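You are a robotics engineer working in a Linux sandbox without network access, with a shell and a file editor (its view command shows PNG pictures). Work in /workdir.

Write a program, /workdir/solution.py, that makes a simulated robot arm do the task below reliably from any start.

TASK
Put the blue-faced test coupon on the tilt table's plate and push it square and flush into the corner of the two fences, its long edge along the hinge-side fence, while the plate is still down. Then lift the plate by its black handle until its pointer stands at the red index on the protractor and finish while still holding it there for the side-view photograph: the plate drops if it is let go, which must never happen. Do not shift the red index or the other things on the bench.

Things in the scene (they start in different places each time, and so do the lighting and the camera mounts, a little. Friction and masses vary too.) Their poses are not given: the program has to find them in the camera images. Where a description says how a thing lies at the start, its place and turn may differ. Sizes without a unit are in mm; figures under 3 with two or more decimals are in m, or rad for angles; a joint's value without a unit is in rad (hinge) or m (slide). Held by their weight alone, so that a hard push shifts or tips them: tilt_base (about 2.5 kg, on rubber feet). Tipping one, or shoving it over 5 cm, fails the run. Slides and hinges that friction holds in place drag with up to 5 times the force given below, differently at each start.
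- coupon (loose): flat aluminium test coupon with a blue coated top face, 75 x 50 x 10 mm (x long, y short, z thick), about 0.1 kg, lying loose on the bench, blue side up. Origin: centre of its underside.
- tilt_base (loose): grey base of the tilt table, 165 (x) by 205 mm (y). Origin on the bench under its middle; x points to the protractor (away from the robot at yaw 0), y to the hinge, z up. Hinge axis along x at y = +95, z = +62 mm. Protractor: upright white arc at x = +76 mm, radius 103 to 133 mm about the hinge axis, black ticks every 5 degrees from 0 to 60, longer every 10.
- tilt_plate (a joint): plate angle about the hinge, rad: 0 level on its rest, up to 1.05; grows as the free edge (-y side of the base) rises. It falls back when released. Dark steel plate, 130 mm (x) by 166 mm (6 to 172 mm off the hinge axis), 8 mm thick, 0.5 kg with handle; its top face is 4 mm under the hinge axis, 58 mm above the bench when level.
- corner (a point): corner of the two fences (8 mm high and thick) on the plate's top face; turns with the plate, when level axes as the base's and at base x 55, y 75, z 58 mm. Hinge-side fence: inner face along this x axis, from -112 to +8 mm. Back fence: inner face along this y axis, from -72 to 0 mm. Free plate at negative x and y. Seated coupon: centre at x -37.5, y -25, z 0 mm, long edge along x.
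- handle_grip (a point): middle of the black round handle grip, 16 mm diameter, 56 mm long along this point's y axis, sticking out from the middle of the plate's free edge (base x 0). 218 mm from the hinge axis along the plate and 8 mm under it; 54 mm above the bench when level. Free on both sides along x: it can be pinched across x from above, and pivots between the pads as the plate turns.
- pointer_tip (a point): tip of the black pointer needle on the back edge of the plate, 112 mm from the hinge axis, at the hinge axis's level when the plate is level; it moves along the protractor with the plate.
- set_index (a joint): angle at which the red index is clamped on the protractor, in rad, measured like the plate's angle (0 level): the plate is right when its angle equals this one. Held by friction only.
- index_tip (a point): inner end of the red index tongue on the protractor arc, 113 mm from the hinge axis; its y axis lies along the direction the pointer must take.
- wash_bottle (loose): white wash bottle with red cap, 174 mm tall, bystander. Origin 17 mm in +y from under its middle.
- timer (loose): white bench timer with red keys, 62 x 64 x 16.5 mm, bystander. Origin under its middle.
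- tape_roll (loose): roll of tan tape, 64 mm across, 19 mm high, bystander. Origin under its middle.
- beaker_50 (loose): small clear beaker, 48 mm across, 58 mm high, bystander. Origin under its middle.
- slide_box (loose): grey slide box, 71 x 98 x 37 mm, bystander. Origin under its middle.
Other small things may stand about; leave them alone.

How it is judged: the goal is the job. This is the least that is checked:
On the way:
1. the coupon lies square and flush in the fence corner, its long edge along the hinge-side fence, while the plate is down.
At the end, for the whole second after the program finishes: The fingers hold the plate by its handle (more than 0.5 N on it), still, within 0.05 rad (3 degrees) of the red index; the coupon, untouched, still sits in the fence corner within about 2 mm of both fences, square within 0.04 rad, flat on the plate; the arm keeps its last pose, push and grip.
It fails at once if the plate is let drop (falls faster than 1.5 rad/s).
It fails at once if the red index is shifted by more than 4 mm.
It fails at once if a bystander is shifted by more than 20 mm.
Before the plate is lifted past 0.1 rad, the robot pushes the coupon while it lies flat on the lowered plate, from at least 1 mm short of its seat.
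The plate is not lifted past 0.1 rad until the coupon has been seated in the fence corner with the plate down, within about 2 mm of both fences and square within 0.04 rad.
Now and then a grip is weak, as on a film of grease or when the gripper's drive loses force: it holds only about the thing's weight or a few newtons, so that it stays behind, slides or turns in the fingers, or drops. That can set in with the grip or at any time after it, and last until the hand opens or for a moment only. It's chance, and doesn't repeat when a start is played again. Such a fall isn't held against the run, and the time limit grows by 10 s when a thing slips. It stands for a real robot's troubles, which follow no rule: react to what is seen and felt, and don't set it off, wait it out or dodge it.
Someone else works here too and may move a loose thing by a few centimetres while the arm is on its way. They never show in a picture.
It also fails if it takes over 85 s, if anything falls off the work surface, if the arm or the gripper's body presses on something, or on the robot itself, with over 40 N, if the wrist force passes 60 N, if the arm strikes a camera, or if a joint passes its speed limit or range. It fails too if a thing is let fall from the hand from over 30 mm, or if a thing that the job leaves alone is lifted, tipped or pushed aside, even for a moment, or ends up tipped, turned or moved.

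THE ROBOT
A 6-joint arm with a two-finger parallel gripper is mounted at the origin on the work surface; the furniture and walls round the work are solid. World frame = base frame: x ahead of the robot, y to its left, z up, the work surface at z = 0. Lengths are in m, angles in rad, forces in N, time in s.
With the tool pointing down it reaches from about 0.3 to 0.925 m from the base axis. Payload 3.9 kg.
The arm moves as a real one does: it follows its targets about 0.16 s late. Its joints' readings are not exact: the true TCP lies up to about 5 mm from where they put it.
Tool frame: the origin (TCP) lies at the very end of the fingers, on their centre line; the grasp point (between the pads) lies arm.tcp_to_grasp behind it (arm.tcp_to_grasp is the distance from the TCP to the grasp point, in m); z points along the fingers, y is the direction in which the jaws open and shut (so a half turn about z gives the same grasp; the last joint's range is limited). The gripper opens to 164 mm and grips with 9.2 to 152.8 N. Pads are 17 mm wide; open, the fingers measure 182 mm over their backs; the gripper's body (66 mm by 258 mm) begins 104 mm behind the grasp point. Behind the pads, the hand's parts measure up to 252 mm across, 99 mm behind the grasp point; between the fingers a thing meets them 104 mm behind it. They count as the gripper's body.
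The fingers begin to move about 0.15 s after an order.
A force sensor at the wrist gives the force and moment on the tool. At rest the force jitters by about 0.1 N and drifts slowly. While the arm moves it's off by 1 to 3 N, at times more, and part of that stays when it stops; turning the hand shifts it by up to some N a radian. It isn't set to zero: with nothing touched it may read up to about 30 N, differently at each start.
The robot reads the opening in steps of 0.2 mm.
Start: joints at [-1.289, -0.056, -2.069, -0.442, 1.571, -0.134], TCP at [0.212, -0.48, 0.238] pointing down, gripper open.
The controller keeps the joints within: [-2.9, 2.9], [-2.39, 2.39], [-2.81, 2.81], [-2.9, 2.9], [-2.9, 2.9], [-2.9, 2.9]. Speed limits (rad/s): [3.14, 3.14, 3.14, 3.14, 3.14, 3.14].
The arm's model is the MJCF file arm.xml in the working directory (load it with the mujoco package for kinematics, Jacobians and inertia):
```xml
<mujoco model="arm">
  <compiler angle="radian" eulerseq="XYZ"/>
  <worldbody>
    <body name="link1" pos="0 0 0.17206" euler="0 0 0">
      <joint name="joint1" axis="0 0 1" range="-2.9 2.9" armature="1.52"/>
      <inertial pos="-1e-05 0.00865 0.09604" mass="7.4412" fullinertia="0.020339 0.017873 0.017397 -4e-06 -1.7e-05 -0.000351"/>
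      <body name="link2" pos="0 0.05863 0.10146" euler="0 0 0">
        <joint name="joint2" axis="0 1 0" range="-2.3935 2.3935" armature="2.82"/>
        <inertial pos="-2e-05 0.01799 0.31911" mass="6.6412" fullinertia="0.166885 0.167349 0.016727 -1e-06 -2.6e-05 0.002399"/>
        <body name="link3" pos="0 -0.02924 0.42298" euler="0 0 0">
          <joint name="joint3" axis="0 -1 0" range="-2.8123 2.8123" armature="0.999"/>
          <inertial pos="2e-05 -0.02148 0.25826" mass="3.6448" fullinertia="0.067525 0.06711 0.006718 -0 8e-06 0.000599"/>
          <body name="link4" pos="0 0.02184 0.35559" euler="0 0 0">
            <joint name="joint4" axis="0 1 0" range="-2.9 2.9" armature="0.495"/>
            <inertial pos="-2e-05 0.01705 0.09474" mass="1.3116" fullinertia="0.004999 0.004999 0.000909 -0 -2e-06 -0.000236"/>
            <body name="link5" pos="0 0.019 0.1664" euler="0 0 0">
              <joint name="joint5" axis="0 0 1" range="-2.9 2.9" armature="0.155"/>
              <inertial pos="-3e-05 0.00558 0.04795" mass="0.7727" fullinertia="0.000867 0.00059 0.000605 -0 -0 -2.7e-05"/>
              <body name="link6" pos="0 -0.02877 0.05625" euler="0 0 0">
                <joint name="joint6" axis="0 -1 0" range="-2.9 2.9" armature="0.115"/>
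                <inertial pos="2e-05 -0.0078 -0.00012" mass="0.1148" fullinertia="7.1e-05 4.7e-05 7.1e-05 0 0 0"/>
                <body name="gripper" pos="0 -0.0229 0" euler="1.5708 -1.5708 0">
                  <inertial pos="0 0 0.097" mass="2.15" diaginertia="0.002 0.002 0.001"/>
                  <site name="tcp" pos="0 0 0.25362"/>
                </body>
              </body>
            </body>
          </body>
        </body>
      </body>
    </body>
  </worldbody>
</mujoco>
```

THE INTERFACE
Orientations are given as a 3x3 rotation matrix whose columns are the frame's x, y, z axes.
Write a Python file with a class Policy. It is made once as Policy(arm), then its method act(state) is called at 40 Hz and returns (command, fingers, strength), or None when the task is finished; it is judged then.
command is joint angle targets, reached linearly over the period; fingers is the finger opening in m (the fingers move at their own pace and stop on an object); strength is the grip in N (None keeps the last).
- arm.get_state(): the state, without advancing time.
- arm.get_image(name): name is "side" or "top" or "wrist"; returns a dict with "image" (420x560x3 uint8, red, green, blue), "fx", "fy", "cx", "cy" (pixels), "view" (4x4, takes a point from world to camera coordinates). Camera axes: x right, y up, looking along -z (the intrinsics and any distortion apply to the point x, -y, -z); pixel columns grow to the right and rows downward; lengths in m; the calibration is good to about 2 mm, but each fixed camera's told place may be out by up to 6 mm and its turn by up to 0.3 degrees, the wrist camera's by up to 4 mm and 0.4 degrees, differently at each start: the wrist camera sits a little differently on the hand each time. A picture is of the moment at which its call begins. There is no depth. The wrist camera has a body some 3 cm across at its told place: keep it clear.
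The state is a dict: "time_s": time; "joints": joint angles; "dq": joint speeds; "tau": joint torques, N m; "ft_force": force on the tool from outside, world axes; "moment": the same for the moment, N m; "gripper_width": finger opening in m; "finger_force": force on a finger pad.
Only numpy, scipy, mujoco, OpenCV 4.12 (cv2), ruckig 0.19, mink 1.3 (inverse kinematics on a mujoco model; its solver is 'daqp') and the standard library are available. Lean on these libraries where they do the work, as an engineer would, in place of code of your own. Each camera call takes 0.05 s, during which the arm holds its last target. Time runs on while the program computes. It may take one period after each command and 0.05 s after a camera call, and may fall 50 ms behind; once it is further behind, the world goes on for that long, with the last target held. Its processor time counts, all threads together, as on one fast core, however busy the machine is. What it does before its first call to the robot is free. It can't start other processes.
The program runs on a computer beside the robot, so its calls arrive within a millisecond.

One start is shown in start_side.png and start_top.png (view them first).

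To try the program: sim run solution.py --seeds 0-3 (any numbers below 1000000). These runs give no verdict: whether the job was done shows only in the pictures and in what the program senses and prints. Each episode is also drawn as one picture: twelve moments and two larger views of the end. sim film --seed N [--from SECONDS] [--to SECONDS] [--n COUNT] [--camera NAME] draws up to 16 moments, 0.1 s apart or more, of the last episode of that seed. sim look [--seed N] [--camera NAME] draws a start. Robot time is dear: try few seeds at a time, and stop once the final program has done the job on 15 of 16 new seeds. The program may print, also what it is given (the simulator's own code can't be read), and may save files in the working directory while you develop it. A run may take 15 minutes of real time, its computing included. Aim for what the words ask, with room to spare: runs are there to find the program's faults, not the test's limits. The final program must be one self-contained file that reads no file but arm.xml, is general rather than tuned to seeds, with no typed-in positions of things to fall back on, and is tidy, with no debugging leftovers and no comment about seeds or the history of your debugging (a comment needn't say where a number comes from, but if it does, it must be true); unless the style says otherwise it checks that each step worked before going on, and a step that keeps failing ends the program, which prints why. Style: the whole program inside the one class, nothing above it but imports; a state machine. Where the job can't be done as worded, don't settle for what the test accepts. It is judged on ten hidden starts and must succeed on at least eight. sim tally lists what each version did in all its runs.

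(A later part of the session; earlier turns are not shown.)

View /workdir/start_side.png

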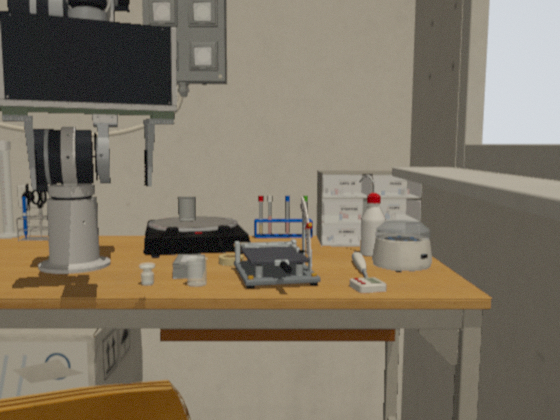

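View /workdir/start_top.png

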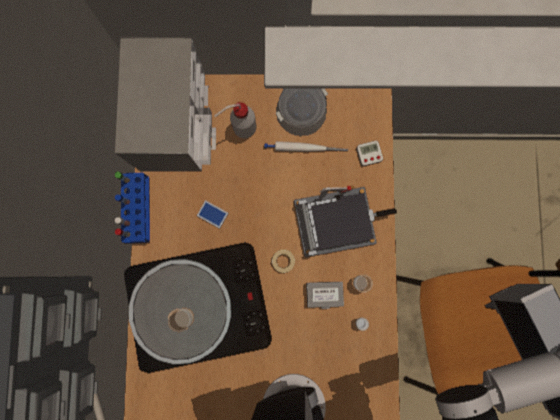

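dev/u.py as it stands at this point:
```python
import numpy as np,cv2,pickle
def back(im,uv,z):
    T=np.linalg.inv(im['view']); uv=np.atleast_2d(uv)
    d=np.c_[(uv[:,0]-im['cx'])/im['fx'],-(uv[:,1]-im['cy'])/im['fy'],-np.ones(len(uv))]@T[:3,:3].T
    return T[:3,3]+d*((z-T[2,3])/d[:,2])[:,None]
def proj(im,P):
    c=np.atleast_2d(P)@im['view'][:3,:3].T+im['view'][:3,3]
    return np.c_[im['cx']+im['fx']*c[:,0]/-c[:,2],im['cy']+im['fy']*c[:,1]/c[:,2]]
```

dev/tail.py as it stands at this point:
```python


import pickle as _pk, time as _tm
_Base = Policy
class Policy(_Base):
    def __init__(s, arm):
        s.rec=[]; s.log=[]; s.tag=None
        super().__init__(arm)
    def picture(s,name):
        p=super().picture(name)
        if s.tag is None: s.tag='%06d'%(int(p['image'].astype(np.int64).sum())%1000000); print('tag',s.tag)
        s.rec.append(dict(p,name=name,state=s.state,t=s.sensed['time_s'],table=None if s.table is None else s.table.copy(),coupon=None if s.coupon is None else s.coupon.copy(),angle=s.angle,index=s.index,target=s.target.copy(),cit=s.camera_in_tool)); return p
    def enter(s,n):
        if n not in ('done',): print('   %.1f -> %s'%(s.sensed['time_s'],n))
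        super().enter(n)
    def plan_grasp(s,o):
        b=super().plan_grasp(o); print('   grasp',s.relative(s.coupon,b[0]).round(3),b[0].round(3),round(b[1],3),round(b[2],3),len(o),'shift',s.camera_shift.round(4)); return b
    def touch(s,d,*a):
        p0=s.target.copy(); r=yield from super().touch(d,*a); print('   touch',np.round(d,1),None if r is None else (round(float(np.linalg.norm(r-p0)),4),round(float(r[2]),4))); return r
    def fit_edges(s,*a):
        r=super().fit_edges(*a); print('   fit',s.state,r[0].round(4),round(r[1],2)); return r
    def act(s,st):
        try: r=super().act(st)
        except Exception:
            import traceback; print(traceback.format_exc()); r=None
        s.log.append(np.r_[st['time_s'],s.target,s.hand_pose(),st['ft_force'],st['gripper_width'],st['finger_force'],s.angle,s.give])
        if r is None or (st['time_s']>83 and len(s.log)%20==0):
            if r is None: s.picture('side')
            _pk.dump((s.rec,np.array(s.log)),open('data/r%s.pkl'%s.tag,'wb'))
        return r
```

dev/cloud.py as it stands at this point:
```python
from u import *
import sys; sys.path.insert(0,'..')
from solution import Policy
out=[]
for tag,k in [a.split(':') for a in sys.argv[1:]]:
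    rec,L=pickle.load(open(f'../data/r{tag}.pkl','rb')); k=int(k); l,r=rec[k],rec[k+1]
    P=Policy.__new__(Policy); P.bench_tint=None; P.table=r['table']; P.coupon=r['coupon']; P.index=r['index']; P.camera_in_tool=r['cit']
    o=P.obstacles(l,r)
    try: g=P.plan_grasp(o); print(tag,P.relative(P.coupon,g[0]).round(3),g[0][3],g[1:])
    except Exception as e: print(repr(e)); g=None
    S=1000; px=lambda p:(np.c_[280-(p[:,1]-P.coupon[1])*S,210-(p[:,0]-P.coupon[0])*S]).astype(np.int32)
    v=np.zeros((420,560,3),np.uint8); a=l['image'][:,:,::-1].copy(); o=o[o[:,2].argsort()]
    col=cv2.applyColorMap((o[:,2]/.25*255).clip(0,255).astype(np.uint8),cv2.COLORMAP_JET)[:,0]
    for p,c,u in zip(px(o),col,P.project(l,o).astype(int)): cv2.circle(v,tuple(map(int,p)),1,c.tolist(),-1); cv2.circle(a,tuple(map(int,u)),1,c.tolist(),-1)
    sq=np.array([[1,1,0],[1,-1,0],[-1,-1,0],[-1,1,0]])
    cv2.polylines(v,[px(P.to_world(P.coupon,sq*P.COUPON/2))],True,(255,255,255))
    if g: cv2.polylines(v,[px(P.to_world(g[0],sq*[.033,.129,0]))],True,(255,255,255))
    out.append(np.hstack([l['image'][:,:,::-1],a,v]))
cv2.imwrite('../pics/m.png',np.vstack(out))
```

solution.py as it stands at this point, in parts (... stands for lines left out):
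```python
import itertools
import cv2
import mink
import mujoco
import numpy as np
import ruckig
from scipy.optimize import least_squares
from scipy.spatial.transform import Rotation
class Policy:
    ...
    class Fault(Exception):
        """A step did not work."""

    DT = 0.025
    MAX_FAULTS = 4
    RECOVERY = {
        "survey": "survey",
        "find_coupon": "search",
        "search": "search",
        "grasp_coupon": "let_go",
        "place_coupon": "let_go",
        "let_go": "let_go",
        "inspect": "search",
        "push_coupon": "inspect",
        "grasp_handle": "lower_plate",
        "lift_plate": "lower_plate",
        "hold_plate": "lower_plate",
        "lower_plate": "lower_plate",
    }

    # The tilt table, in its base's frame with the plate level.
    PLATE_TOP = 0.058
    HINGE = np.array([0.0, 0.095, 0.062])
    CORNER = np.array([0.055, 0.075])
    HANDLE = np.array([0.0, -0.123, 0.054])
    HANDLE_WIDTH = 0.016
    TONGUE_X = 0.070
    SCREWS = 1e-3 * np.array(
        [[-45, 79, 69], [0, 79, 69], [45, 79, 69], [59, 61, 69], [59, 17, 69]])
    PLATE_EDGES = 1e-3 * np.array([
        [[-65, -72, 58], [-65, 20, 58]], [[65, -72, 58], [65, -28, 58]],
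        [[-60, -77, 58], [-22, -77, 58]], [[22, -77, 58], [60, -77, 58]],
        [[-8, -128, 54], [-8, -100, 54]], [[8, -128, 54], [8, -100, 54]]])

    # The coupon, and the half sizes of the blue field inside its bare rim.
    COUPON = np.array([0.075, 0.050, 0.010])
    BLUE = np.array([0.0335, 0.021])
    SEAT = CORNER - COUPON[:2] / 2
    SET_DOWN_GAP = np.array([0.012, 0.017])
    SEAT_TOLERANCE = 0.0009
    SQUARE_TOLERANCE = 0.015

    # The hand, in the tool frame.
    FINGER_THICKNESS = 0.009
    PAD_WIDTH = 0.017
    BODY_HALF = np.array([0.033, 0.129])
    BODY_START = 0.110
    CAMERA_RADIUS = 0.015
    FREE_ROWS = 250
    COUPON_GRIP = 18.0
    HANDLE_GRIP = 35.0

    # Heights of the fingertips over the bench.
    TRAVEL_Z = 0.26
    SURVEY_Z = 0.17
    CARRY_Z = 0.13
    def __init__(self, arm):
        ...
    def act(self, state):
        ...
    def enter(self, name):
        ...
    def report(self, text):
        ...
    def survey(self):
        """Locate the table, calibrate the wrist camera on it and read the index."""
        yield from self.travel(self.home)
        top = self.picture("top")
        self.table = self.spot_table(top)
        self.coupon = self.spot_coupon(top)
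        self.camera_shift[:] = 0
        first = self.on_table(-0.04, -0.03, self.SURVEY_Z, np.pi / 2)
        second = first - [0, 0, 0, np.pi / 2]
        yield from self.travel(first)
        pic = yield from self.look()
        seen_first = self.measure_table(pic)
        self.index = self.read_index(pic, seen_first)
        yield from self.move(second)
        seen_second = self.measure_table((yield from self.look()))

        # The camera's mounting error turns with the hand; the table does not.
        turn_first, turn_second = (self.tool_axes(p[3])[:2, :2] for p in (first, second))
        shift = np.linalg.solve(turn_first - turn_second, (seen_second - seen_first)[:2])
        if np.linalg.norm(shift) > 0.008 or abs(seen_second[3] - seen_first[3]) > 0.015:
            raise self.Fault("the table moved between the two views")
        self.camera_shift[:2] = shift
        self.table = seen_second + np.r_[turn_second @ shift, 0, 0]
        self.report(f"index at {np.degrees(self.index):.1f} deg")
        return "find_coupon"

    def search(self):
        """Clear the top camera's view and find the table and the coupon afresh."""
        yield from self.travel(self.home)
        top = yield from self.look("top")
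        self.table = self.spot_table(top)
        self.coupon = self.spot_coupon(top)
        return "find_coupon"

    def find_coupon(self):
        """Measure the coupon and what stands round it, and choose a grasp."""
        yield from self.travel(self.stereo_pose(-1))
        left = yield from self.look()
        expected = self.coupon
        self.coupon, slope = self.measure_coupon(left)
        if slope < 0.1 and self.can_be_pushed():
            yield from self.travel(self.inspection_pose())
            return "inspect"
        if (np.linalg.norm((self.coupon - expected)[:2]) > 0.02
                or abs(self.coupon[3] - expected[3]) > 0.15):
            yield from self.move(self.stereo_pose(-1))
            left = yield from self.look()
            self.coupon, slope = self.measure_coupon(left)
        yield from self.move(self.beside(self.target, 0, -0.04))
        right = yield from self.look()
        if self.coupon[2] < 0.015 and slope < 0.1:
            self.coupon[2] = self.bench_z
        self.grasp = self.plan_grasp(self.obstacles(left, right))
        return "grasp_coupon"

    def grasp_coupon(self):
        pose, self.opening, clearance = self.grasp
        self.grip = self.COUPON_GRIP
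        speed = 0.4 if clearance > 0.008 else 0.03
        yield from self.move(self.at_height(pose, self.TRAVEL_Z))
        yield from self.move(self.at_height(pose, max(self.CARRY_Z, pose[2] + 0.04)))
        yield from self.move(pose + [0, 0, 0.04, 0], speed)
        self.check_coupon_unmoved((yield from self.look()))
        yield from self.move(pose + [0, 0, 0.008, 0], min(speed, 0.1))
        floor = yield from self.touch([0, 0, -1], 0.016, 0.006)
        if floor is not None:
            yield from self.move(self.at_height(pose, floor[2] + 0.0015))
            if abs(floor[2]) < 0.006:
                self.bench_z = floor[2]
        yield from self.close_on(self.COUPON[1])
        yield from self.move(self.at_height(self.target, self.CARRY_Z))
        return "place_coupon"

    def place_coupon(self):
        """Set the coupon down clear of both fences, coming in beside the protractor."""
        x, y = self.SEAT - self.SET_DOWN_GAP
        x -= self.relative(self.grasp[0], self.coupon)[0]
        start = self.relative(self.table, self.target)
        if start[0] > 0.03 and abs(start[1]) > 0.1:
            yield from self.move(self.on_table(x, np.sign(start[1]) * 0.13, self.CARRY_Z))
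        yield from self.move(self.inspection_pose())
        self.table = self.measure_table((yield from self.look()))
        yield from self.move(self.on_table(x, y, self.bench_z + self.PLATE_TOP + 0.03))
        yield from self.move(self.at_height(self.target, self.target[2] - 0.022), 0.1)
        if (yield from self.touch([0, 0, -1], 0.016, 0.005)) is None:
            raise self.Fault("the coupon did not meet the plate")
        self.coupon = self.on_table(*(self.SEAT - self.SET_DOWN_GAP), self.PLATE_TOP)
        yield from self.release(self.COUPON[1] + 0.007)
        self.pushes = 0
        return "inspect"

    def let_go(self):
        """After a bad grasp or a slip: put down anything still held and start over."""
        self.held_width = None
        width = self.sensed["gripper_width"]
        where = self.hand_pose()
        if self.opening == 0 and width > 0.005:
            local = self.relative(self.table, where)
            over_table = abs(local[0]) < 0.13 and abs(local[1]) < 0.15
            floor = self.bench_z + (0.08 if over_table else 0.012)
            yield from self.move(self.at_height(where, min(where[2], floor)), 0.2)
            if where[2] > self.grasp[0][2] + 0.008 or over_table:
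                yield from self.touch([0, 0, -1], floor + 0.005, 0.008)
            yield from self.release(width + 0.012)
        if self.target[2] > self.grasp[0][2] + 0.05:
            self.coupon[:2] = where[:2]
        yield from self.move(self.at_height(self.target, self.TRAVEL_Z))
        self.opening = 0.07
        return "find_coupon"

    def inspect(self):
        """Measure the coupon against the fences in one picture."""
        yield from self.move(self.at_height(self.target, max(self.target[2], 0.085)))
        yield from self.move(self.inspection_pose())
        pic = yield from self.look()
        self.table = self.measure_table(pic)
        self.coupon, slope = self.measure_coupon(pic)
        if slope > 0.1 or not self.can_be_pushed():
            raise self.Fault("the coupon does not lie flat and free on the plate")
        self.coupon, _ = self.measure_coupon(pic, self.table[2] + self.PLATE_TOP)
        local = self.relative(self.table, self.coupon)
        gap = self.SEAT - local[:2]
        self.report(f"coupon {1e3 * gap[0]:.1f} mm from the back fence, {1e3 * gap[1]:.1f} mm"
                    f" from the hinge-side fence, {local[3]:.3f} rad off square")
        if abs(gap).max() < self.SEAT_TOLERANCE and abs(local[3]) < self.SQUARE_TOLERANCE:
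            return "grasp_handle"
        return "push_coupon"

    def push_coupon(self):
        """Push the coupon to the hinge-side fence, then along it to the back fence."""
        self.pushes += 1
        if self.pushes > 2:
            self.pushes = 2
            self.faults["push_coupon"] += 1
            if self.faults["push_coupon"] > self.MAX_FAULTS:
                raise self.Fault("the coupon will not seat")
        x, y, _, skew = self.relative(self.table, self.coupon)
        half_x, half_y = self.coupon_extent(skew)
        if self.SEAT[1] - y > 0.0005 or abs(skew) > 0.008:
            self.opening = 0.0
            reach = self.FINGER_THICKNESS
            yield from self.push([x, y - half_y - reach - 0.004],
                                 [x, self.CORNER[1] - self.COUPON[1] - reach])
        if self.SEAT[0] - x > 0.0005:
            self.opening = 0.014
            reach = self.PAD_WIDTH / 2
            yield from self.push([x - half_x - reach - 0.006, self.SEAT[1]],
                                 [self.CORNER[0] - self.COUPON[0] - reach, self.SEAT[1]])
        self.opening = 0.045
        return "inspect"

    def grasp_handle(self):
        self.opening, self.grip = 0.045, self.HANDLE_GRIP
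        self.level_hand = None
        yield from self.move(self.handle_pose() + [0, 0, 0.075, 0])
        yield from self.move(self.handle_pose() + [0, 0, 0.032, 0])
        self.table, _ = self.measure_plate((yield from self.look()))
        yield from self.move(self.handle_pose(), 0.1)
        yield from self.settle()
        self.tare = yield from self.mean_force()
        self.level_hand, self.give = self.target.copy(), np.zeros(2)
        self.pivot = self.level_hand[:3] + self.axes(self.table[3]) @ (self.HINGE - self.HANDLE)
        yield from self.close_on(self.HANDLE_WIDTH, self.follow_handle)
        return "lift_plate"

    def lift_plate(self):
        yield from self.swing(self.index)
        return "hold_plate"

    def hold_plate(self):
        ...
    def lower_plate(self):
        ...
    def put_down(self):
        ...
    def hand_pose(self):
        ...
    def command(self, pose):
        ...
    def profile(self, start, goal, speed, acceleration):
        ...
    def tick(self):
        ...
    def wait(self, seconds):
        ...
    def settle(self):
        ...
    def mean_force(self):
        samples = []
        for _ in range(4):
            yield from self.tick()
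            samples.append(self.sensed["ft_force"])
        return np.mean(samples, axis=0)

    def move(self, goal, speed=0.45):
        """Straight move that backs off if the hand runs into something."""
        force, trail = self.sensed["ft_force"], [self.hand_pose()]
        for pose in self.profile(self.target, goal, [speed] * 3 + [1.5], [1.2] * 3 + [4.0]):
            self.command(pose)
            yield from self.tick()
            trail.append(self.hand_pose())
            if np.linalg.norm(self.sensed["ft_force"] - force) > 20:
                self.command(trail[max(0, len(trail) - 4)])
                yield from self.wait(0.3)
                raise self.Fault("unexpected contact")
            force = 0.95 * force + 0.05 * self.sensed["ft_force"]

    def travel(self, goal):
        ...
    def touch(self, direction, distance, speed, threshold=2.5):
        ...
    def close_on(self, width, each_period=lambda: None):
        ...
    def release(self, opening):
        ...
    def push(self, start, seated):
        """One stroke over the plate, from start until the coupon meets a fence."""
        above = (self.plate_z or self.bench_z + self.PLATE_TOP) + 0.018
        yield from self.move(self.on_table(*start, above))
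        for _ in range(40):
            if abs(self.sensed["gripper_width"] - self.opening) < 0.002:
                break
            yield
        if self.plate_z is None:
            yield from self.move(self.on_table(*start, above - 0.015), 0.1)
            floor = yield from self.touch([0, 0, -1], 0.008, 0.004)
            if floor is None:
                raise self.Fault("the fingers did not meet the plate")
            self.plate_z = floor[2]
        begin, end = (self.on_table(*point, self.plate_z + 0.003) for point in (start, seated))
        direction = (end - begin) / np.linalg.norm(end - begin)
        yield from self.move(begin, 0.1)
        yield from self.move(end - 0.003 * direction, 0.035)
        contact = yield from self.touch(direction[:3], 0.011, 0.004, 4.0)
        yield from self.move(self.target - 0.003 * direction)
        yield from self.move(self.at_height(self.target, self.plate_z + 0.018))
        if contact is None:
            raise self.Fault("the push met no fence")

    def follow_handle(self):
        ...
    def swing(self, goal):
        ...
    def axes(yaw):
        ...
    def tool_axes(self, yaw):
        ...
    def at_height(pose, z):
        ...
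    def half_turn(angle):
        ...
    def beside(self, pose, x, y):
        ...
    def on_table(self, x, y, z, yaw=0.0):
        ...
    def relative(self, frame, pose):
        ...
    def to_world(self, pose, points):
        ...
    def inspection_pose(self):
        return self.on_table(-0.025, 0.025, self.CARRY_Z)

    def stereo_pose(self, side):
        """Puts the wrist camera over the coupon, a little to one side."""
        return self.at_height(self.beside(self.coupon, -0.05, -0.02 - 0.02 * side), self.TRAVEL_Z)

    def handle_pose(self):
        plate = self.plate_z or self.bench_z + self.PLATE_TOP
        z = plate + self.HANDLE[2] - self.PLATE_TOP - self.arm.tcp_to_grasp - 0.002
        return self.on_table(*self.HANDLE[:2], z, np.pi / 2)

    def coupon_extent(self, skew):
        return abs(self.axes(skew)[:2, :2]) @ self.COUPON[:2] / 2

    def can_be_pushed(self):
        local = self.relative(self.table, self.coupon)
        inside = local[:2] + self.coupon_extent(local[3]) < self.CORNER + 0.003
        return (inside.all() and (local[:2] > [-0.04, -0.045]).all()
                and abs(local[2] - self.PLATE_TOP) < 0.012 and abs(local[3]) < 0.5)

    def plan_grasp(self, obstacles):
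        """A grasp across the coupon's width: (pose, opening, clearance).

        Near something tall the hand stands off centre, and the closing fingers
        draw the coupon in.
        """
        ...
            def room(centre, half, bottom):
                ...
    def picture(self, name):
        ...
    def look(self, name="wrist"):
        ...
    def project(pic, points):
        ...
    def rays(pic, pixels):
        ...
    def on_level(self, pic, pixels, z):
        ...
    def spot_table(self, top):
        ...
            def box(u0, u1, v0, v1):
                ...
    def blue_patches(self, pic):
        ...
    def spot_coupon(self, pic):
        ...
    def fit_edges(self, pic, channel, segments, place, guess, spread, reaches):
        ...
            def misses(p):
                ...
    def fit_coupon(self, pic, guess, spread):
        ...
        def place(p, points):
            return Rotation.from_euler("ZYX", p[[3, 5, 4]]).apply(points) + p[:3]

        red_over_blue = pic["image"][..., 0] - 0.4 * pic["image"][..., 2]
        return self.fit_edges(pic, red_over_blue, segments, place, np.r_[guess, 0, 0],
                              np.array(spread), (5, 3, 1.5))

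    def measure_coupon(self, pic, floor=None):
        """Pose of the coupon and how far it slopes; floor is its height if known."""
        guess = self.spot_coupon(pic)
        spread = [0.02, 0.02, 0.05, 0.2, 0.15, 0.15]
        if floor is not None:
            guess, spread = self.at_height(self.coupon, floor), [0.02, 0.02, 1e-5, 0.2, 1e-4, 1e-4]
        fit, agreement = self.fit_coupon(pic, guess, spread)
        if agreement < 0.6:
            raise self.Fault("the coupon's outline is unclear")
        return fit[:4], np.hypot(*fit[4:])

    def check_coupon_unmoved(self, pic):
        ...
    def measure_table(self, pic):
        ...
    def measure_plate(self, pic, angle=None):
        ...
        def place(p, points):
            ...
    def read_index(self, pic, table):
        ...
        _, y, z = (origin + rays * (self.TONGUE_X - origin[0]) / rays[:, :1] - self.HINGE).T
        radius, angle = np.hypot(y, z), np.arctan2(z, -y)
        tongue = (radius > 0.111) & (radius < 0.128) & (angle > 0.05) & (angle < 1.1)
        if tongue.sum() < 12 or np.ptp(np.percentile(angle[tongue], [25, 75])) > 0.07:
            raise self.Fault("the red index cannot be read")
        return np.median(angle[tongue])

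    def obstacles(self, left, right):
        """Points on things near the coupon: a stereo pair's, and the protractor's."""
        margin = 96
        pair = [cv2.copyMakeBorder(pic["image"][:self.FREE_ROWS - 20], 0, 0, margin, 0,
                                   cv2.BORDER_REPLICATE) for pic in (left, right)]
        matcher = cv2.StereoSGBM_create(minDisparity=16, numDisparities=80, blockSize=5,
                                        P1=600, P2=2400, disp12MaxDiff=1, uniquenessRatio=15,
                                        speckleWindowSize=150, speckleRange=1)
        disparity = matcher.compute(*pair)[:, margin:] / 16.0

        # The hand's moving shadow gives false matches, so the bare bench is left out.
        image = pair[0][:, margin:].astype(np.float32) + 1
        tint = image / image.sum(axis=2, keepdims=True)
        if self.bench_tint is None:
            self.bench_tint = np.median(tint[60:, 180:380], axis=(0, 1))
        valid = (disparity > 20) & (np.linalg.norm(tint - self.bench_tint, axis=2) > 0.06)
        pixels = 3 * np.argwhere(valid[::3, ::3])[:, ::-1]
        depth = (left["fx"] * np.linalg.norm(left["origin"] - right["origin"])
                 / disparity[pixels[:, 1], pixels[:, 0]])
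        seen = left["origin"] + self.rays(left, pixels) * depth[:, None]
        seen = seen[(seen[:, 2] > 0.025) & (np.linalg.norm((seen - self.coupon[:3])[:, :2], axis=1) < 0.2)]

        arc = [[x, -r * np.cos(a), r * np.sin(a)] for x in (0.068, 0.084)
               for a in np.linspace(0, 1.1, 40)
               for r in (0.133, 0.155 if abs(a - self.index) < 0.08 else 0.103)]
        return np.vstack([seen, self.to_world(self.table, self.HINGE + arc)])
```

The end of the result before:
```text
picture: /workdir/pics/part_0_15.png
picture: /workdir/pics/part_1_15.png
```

```bash
cd /workdir; cat > dev/ed1.py <<'E'
import re
s=open('solution.py').read()
def sub(name,new):
    global s
    m=re.search(r'    def %s\(.*?(?=\n    def |\n    @|\n    # ---|\Z)'%name,s,re.S); assert m,name
    s=s[:m.start()]+new.strip('\n')+'\n'+s[m.end():]
def rep(a,b):
    global s
    assert s.count(a)==1,a; s=s.replace(a,b)
sub('find_coupon','''
    def find_coupon(self):
        """Measure the coupon and what stands round it, and choose a grasp.

        The grasp across its width is preferred; the one along its length is for
        when something tall is in the way.
        """
        plans = []
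        for width, turn in ((self.COUPON[1], 0.0), (self.COUPON[0], np.pi / 2)):
            for _ in range(2):
                yield from self.travel(self.stereo_pose(turn))
                left = yield from self.look()
                self.coupon, flat = self.measure_coupon(left)
                if flat and self.can_be_pushed():
                    yield from self.travel(self.inspection_pose())
                    return "inspect"
                error = abs(self.relative(self.target, self.stereo_pose(turn)))
                if error[:2].max() < 0.02 and error[3] < 0.15:
                    break
            yield from self.move(self.beside(self.target, 0, -self.BASELINE))
            right = yield from self.look()
            for floor in (self.bench_z, self.plate_height()):
                if flat and abs(self.coupon[2] - floor) < 0.012:
                    self.coupon[2] = floor
            plans.append(self.plan_grasp(self.obstacles(left, right), width, turn))
            if plans[-1]["clearance"] > self.CLEARANCE:
                break
        self.grasp = max(plans, key=lambda plan: plan["clearance"])
        if self.grasp["clearance"] < 0:
            raise self.Fault("there is no room for the hand round the coupon")
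        return "grasp_coupon"
''')
sub('grasp_coupon','''
    def grasp_coupon(self):
        """Straddle the coupon, feel for the surface under it, close and lift."""
        pose = self.grasp["pose"]
        self.opening, self.grip = self.grasp["opening"], self.COUPON_GRIP
        speed, limit = (0.4, 20) if self.grasp["clearance"] > 0.008 else (0.03, 8)
        on_bench = pose[2] == self.bench_z
        margin = 0.008 if on_bench else 0.02
        yield from self.move(self.at_height(pose, self.TRAVEL_Z))
        if speed < 0.1:
            yield from self.move(self.at_height(pose, self.CARRY_Z))
        yield from self.move(pose + [0, 0, 0.035, 0], speed, limit)
        self.check_coupon_unmoved((yield from self.look()))
        yield from self.move(pose + [0, 0, margin, 0], min(speed, 0.1), limit)
        floor = yield from self.touch([0, 0, -1], margin + 0.008, 0.006)
        if floor is not None:
            yield from self.move(self.at_height(pose, floor[2] + 0.0015))
            if on_bench and abs(floor[2]) < 0.007:
                self.bench_z = floor[2]
        yield from self.close_on(self.grasp["width"])
        yield from self.move(self.at_height(self.target, self.CARRY_Z))
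        return "place_coupon"
''')
sub('place_coupon','''
    def place_coupon(self):
        """Set the coupon down clear of both fences, coming in beside the protractor."""
        start = self.relative(self.table, self.target)
        if start[0] > 0.07:
            yield from self.move(self.on_table(0.0, np.sign(start[1]) * 0.15, self.CARRY_Z))
        yield from self.move(self.inspection_pose())
        self.table = self.measure_table((yield from self.look()))
        lengthwise = self.grasp["width"] == self.COUPON[0]
        x, y, skew = self.LENGTHWISE_SET_DOWN if lengthwise else self.SET_DOWN
        spot = self.on_table(x, y, self.plate_height(), skew)
        hand = self.beside(spot + [0, 0, 0, lengthwise * np.pi / 2], self.grasp["offset"], 0)
        yield from self.move(hand + [0, 0, 0.035, 0])
        yield from self.move(hand + [0, 0, 0.008, 0], 0.1)
        if (yield from self.touch([0, 0, -1], 0.016, 0.005)) is None:
            raise self.Fault("the coupon did not meet the plate")
        self.coupon, self.pushes = spot, 0
        yield from self.release(self.grasp["width"] + 0.007)
        return "inspect"
''')
sub('let_go','''
    def let_go(self):
        """After a bad grasp or a slip: set down anything still held and start over."""
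        self.held_width = None
        where = self.hand_pose()
        self.command(where)
        if where[2] > self.grasp["pose"][2] + 0.05:
            self.coupon[:2] = where[:2]
        if self.opening == 0:
            if where[2] > self.grasp["pose"][2] + 0.005:
                local = self.relative(self.table, where)
                over_table = (abs(local[:2]) < [0.13, 0.15]).all()
                clear = 0.085 if over_table else self.bench_z + 0.012
                for z in np.arange(where[2], clear, -0.1 * self.DT):
                    if self.sensed["gripper_width"] < 0.04:
                        break
                    self.command(self.at_height(where, z))
                    yield
                if self.sensed["gripper_width"] > 0.04:
                    yield from self.touch([0, 0, -1], clear + 0.005, 0.008)
            yield from self.release(self.sensed["gripper_width"] + 0.012)
        yield from self.move(self.at_height(self.target, self.TRAVEL_Z))
        self.opening = 0.07
        return "find_coupon"
''')
sub('inspect','''
    def inspect(self):
        """Measure the coupon against the fences in one picture."""
        yield from self.move(self.at_height(self.target, max(self.target[2], 0.09)))
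        yield from self.move(self.inspection_pose())
        pic = yield from self.look()
        self.table = self.measure_table(pic)
        self.coupon, flat = self.measure_coupon(pic)
        if not (flat and self.can_be_pushed()):
            raise self.Fault("the coupon does not lie flat and free on the plate")
        self.coupon, _ = self.measure_coupon(pic, self.table[2] + self.PLATE_TOP)
        local = self.relative(self.table, self.coupon)
        gap = self.SEAT - local[:2]
        self.report(f"coupon {1e3 * gap[0]:.1f} mm from the back fence, {1e3 * gap[1]:.1f} mm"
                    f" from the hinge-side fence, {local[3]:.3f} rad off square")
        # A gap that repeated pushes do not close is the camera's error, if it is small.
        tolerance = self.SEAT_TOLERANCE * (1 if self.pushes < 2 else 2)
        if gap.max() < tolerance and abs(local[3]) < self.SQUARE_TOLERANCE:
            self.pushes = 0
            return "grasp_handle"
        if self.pushes > self.MAX_FAULTS:
            self.report("giving up, the coupon will not seat")
            return "done"
        return "push_coupon"
''')
sub('push_coupon','''
    def push_coupon(self):
        """Push the coupon to the hinge-side fence, then along it to the back fence."""
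        self.pushes += 1
        x, y, _, skew = self.relative(self.table, self.coupon)
        half_x, half_y = self.coupon_extent(skew)
        if self.SEAT[1] - y > self.SEAT_TOLERANCE / 2 or abs(skew) > self.SQUARE_TOLERANCE / 2:
            self.opening = 0.0
            reach = self.FINGER_THICKNESS
            yield from self.push([x, y - half_y - reach - 0.004],
                                 [x, self.CORNER[1] - self.COUPON[1] - reach])
        if self.SEAT[0] - x > self.SEAT_TOLERANCE / 2:
            self.opening = 0.014
            reach = self.PAD_WIDTH / 2
            yield from self.push([x - half_x - reach - 0.006, self.SEAT[1]],
                                 [self.CORNER[0] - self.COUPON[0] - reach, self.SEAT[1]])
        self.opening = 0.045
        return "inspect"
''')
sub('inspection_pose','''
    def plate_height(self):
        return self.bench_z + self.PLATE_TOP if self.plate_z is None else self.plate_z

    def inspection_pose(self):
        return self.on_table(-0.063, 0.025, self.CARRY_Z)
''')
sub('stereo_pose','''
    def stereo_pose(self, turn):
        """Puts the wrist camera over the coupon, half the baseline to one side."""
        above = np.r_[self.coupon[:2], self.TRAVEL_Z, self.half_turn(self.coupon[3] + turn)]
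        x, y, _ = self.camera_in_tool
        return self.beside(above, 0.02 - x, y + self.BASELINE / 2)
''')
sub('handle_pose','''
    def handle_pose(self):
        under_plate = self.PLATE_TOP - self.HANDLE[2] + self.arm.tcp_to_grasp + 0.002
        return self.on_table(*self.HANDLE[:2], self.plate_height() - under_plate, np.pi / 2)
''')
sub('plan_grasp','''
    def plan_grasp(self, obstacles, width, turn):
        """The grasp of the given width that best keeps the hand clear of the obstacles.

        Near something tall the hand stands off centre, and the closing fingers
        draw the coupon in.
        """
        def room(points, centre, half):
            outside = abs(points[:, :2] - centre) - half
            distance = (np.linalg.norm(np.maximum(outside, 0), axis=1)
                        + np.minimum(outside.max(axis=1), 0))
            return np.sort(np.r_[distance, [1.0] * 3])[2]  # two points may be strays

        plans = []
        heading = np.arctan2(self.coupon[1], self.coupon[0])
        camera = self.camera_in_tool * [1, -1, -1]
        for flip in (0, np.pi, -np.pi):
            frame = np.r_[self.coupon[:3], self.half_turn(self.coupon[3] + turn) + flip]
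            if abs(frame[3] - heading) > 2.6:
                continue
            points = (obstacles - frame[:3]) @ self.axes(frame[3])
            at_fingers, at_body, at_camera = (
                points[points[:, 2] > z] for z in (0.005, self.BODY_START - 0.01, camera[2] - 0.03))
            for x, y in itertools.product((0, -0.01, 0.01), np.arange(-8, 9) * 0.005):
                opening = width + 2 * abs(y) + 0.022
                if opening > self.MAX_OPENING:
                    continue
                fingers = [self.PAD_WIDTH / 2, opening / 2 + self.FINGER_THICKNESS]
                clearance = min(room(at_fingers, [x, y], fingers),
                                room(at_body, [x, y], self.BODY_HALF),
                                room(at_camera, camera[:2] + [x, y], self.CAMERA_RADIUS))
                score = (min(clearance, 1.4 * self.CLEARANCE)
                         - 0.8 * abs(x) - 0.1 * abs(y) - 0.001 * abs(flip))
                plans.append(dict(pose=self.beside(frame, x, y), width=width, opening=opening,
                                  offset=x, clearance=clearance, score=score))
        return max(plans, key=lambda plan: plan["score"])
''')
sub('obstacles','''
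    def obstacles(self, left, right):
        """Points on things round the coupon: edges from a stereo pair, and the table."""
        margin = 96
        image, other = (pic["image"][:self.FREE_ROWS - 20] for pic in (left, right))
        matcher = cv2.StereoSGBM_create(minDisparity=16, numDisparities=80, blockSize=5,
                                        P1=600, P2=2400, disp12MaxDiff=1, uniquenessRatio=15,
                                        speckleWindowSize=60, speckleRange=1)
        pair = [cv2.copyMakeBorder(i, 0, 0, margin, 0, cv2.BORDER_REPLICATE) for i in (image, other)]
        disparity = matcher.compute(*pair)[:, margin:] / 16.0
        on_edge = abs(cv2.Sobel(image, cv2.CV_32F, 1, 0, scale=1 / 8)).max(axis=2) > 5

        # The hand's moving shadow gives false matches on the bench and on the table.
        tint = (image + 1.0) / (image + 1.0).sum(axis=2, keepdims=True)
        if self.bench_tint is None:
            self.bench_tint = np.median(tint[60:, 180:380], axis=(0, 1))
        not_bench = np.linalg.norm(tint - self.bench_tint, axis=2) > 0.06
        pixels = np.argwhere((disparity > 20) & on_edge & not_bench)[::2, ::-1]
        on_plate = (self.on_level(left, pixels, self.PLATE_TOP) - self.table[:3]) @ self.axes(
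            self.table[3])
        pixels = pixels[(abs(on_plate[:, :2]) > self.BASE_HALF).any(axis=1)]

        depth = left["fx"] * self.BASELINE / disparity[pixels[:, 1], pixels[:, 0]]
        seen = left["origin"] + self.rays(left, pixels) * depth[:, None]
        near = np.linalg.norm(seen[:, :2] - self.coupon[:2], axis=1) < 0.2
        return np.vstack([seen[near & (seen[:, 2] > 0.025)], self.table_outline()])

    def table_outline(self):
        """Points round the table's base, along its fences and on its protractor."""
        x, y = self.BASE_HALF
        rim = [[x, y, 0.058], [-x, y, 0.058], [-x, -y, 0.058], [x, -y, 0.058], [x, y, 0.058]]
        lines = list(zip(rim, rim[1:])) + [([-0.057, 0.075, 0.069], [0.055, 0.075, 0.069]),
                                           ([0.055, 0.003, 0.069], [0.055, 0.075, 0.069])]
        arc = [[x, -r * np.cos(a), r * np.sin(a)] for x in (0.068, 0.084)
               for a in np.linspace(0, 1.1, 60)
               for r in (0.133, 0.158 if abs(a - self.index) < 0.08 else 0.103)]
        points = np.vstack([np.linspace(a, b, 100) for a, b in lines] + [self.HINGE + arc])
        return self.to_world(self.at_height(self.table, self.bench_z), points)
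''')
rep('''        return fit[:4], np.hypot(*fit[4:])''','''        return fit[:4], np.hypot(*fit[4:]) < (0.09 if floor is None and pic["origin"][2] < 0.42 else 0.2)''')
rep('''np.hypot(*fit[4:]) < (0.09 if floor is None and pic["origin"][2] < 0.42 else 0.2)''','''np.hypot(*fit[4:]) < max_slope''')
rep('''    def measure_coupon(self, pic, floor=None):
        """Pose of the coupon and how far it slopes; floor is its height if known."""''','''    def measure_coupon(self, pic, floor=None, max_slope=0.09):
        """Pose of the coupon and whether it lies flat; floor is its height if known."""''')
rep("self.measure_coupon(left)","self.measure_coupon(left, max_slope=0.2)")
rep('''    SET_DOWN_GAP = np.array([0.012, 0.017])
    SEAT_TOLERANCE = 0.0009
''','''    SEAT_TOLERANCE = 0.0006
''')
rep('''    SQUARE_TOLERANCE = 0.015
''','''    SQUARE_TOLERANCE = 0.015

    # Where it is set down on the plate (x, y, skew). Held lengthwise, the hand's
    # body lies across the table and has to be swung clear of the protractor.
    SET_DOWN = (0.005, 0.033, 0.0)
    LENGTHWISE_SET_DOWN = (-0.028, -0.028, -0.35)
''')
rep("    PLATE_TOP = 0.058\n","    BASE_HALF = np.array([0.0825, 0.1025])\n    PLATE_TOP = 0.058\n")
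rep("    FINGER_THICKNESS = 0.009\n","    MAX_OPENING = 0.164\n    FINGER_THICKNESS = 0.009\n")
rep("    FREE_ROWS = 250\n","    CLEARANCE = 0.012\n    BASELINE = 0.04\n    FREE_ROWS = 250  # the hand hides the wrist picture below this row\n")
rep("def move(self, goal, speed=0.45):","def move(self, goal, speed=0.45, limit=20):")
rep('''- force) > 20:
                self.command(trail[max(0, len(trail) - 4)])''','''- force) > limit:
                self.command(trail[max(0, len(trail) - 12)])''')
rep("(self.plate_z or self.bench_z + self.PLATE_TOP) + 0.018","self.plate_height() + 0.018")
rep("inside.all() and (local[:2] > [-0.04, -0.045]).all()","inside.all() and (local[:2] > [-0.04, -0.04]).all()")
open('solution.py','w').write(s)
E
python dev/ed1.py; cd dev
python - <<'E'
s=open('tail.py').read()
s=s.replace("def plan_grasp(s,o):","def plan_grasp(s,o,w,t):").replace("b=super().plan_grasp(o); print('   grasp',s.relative(s.coupon,b[0]).round(3),b[0].round(3),round(b[1],3),round(b[2],3),","b=super().plan_grasp(o,w,t); print('   grasp',len(s.rec)-2,w,s.relative(b['pose'],s.coupon).round(3),b['pose'].round(3),round(b['clearance'],3),")
open('tail.py','w').write(s)
s=open('cloud.py').read()
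s=s.replace("P.bench_tint=None;","P.bench_tint=None; P.bench_z=0;").replace("g=P.plan_grasp(o); print(tag,P.relative(P.coupon,g[0]).round(3),g[0][3],g[1:])","w=abs(P.half_turn(l['target'][3]-P.coupon[3]))>.8; g=P.plan_grasp(o,P.COUPON[1-w],w*np.pi/2); print(tag,g); g=[g['pose']]")
open('cloud.py','w').write(s)
E
python cloud.py 639716:6 046302:3 173758:3
cat > pl.py <<'E'
from u import *
import sys; sys.path.insert(0,'..')
from solution import Policy
import glob
np.set_printoptions(precision=4,suppress=True,linewidth=200)
E0=Policy.PLATE_EDGES.copy(); E1=E0.copy(); E1[2:4,:,2]=.05; E2=E0[[0,1,4,5]]
for f in sorted(glob.glob('../data/r*.pkl')):
    rec,L=pickle.load(open(f,'rb'))
    w=L[(L[:,13]>10)&(L[:,12]>.04),12]
    for r in [r for r in rec if r['state']=='hold_plate'][:1]:
        P=Policy.__new__(Policy); P.table=r['table']; print(f,r['angle'],np.median(w))
        for E in (E0,E1,E2):
            P.PLATE_EDGES=E; t,a=P.measure_plate(r,r['angle']); print('  ',t-r['table'],np.array([P.measure_plate(r,r['angle']+d)[1]-r['angle'] for d in (0,.02,.04)]))
E
python pl.py
```

View /workdir/pics/m.png

```text
639716 {'pose': array([ 0.5580429 ,  0.24113245, -0.00336208, -0.32674828]), 'width': np.float64(0.05), 'opening': np.float64(0.092), 'offset': 0, 'clearance': np.float64(0.015224547213578542), 'score': np.float64(0.01422454721357854)}
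046302 {'pose': array([ 0.53077283,  0.29705097, -0.00189133, -0.57571169]), 'width': np.float64(0.05), 'opening': np.float64(0.092), 'offset': 0, 'clearance': np.float64(0.01754443355147207), 'score': np.float64(0.015799999999999998)}
173758 {'pose': array([ 0.6150115 ,  0.19652872,  0.00364532, -0.83662166]), 'width': np.float64(0.05), 'opening': np.float64(0.07200000000000001), 'offset': 0, 'clearance': np.float64(-0.03248888368105229), 'score': np.float64(-0.03248888368105229)}
../data/r046302.pkl 0.7182163459226231 0.053165
   [-0.0003  0.     -0.     -0.0011] [-0.0096 -0.0093 -0.009 ]
   [ 0.      0.0013 -0.     -0.0015] [-0.0145 -0.0146 -0.0146]
   [ 0.0011  0.0046  0.     -0.0089] [-0.027  -0.0116 -0.0234]
../data/r606769.pkl 0.5949600710186925 0.049755
   [-0.0003 -0.0014  0.      0.0022] [ 0.0022  0.0022 -0.0104]
   [-0.0007 -0.0028  0.      0.002 ] [ 0.0075 -0.0143 -0.0143]
   [ 0.0012  0.0039  0.     -0.001 ] [-0.0177 -0.0253 -0.0258]
../data/r639716.pkl 0.4930660793312739 0.05115
   [-0.0012 -0.0036  0.     -0.0049] [0.0083 0.0007 0.    ]
   [-0.0004 -0.0002 -0.     -0.0049] [-0.0046 -0.0045 -0.0045]
   [-0.0002  0.0001  0.     -0.007 ] [-0.0022  0.0006 -0.0035]
```

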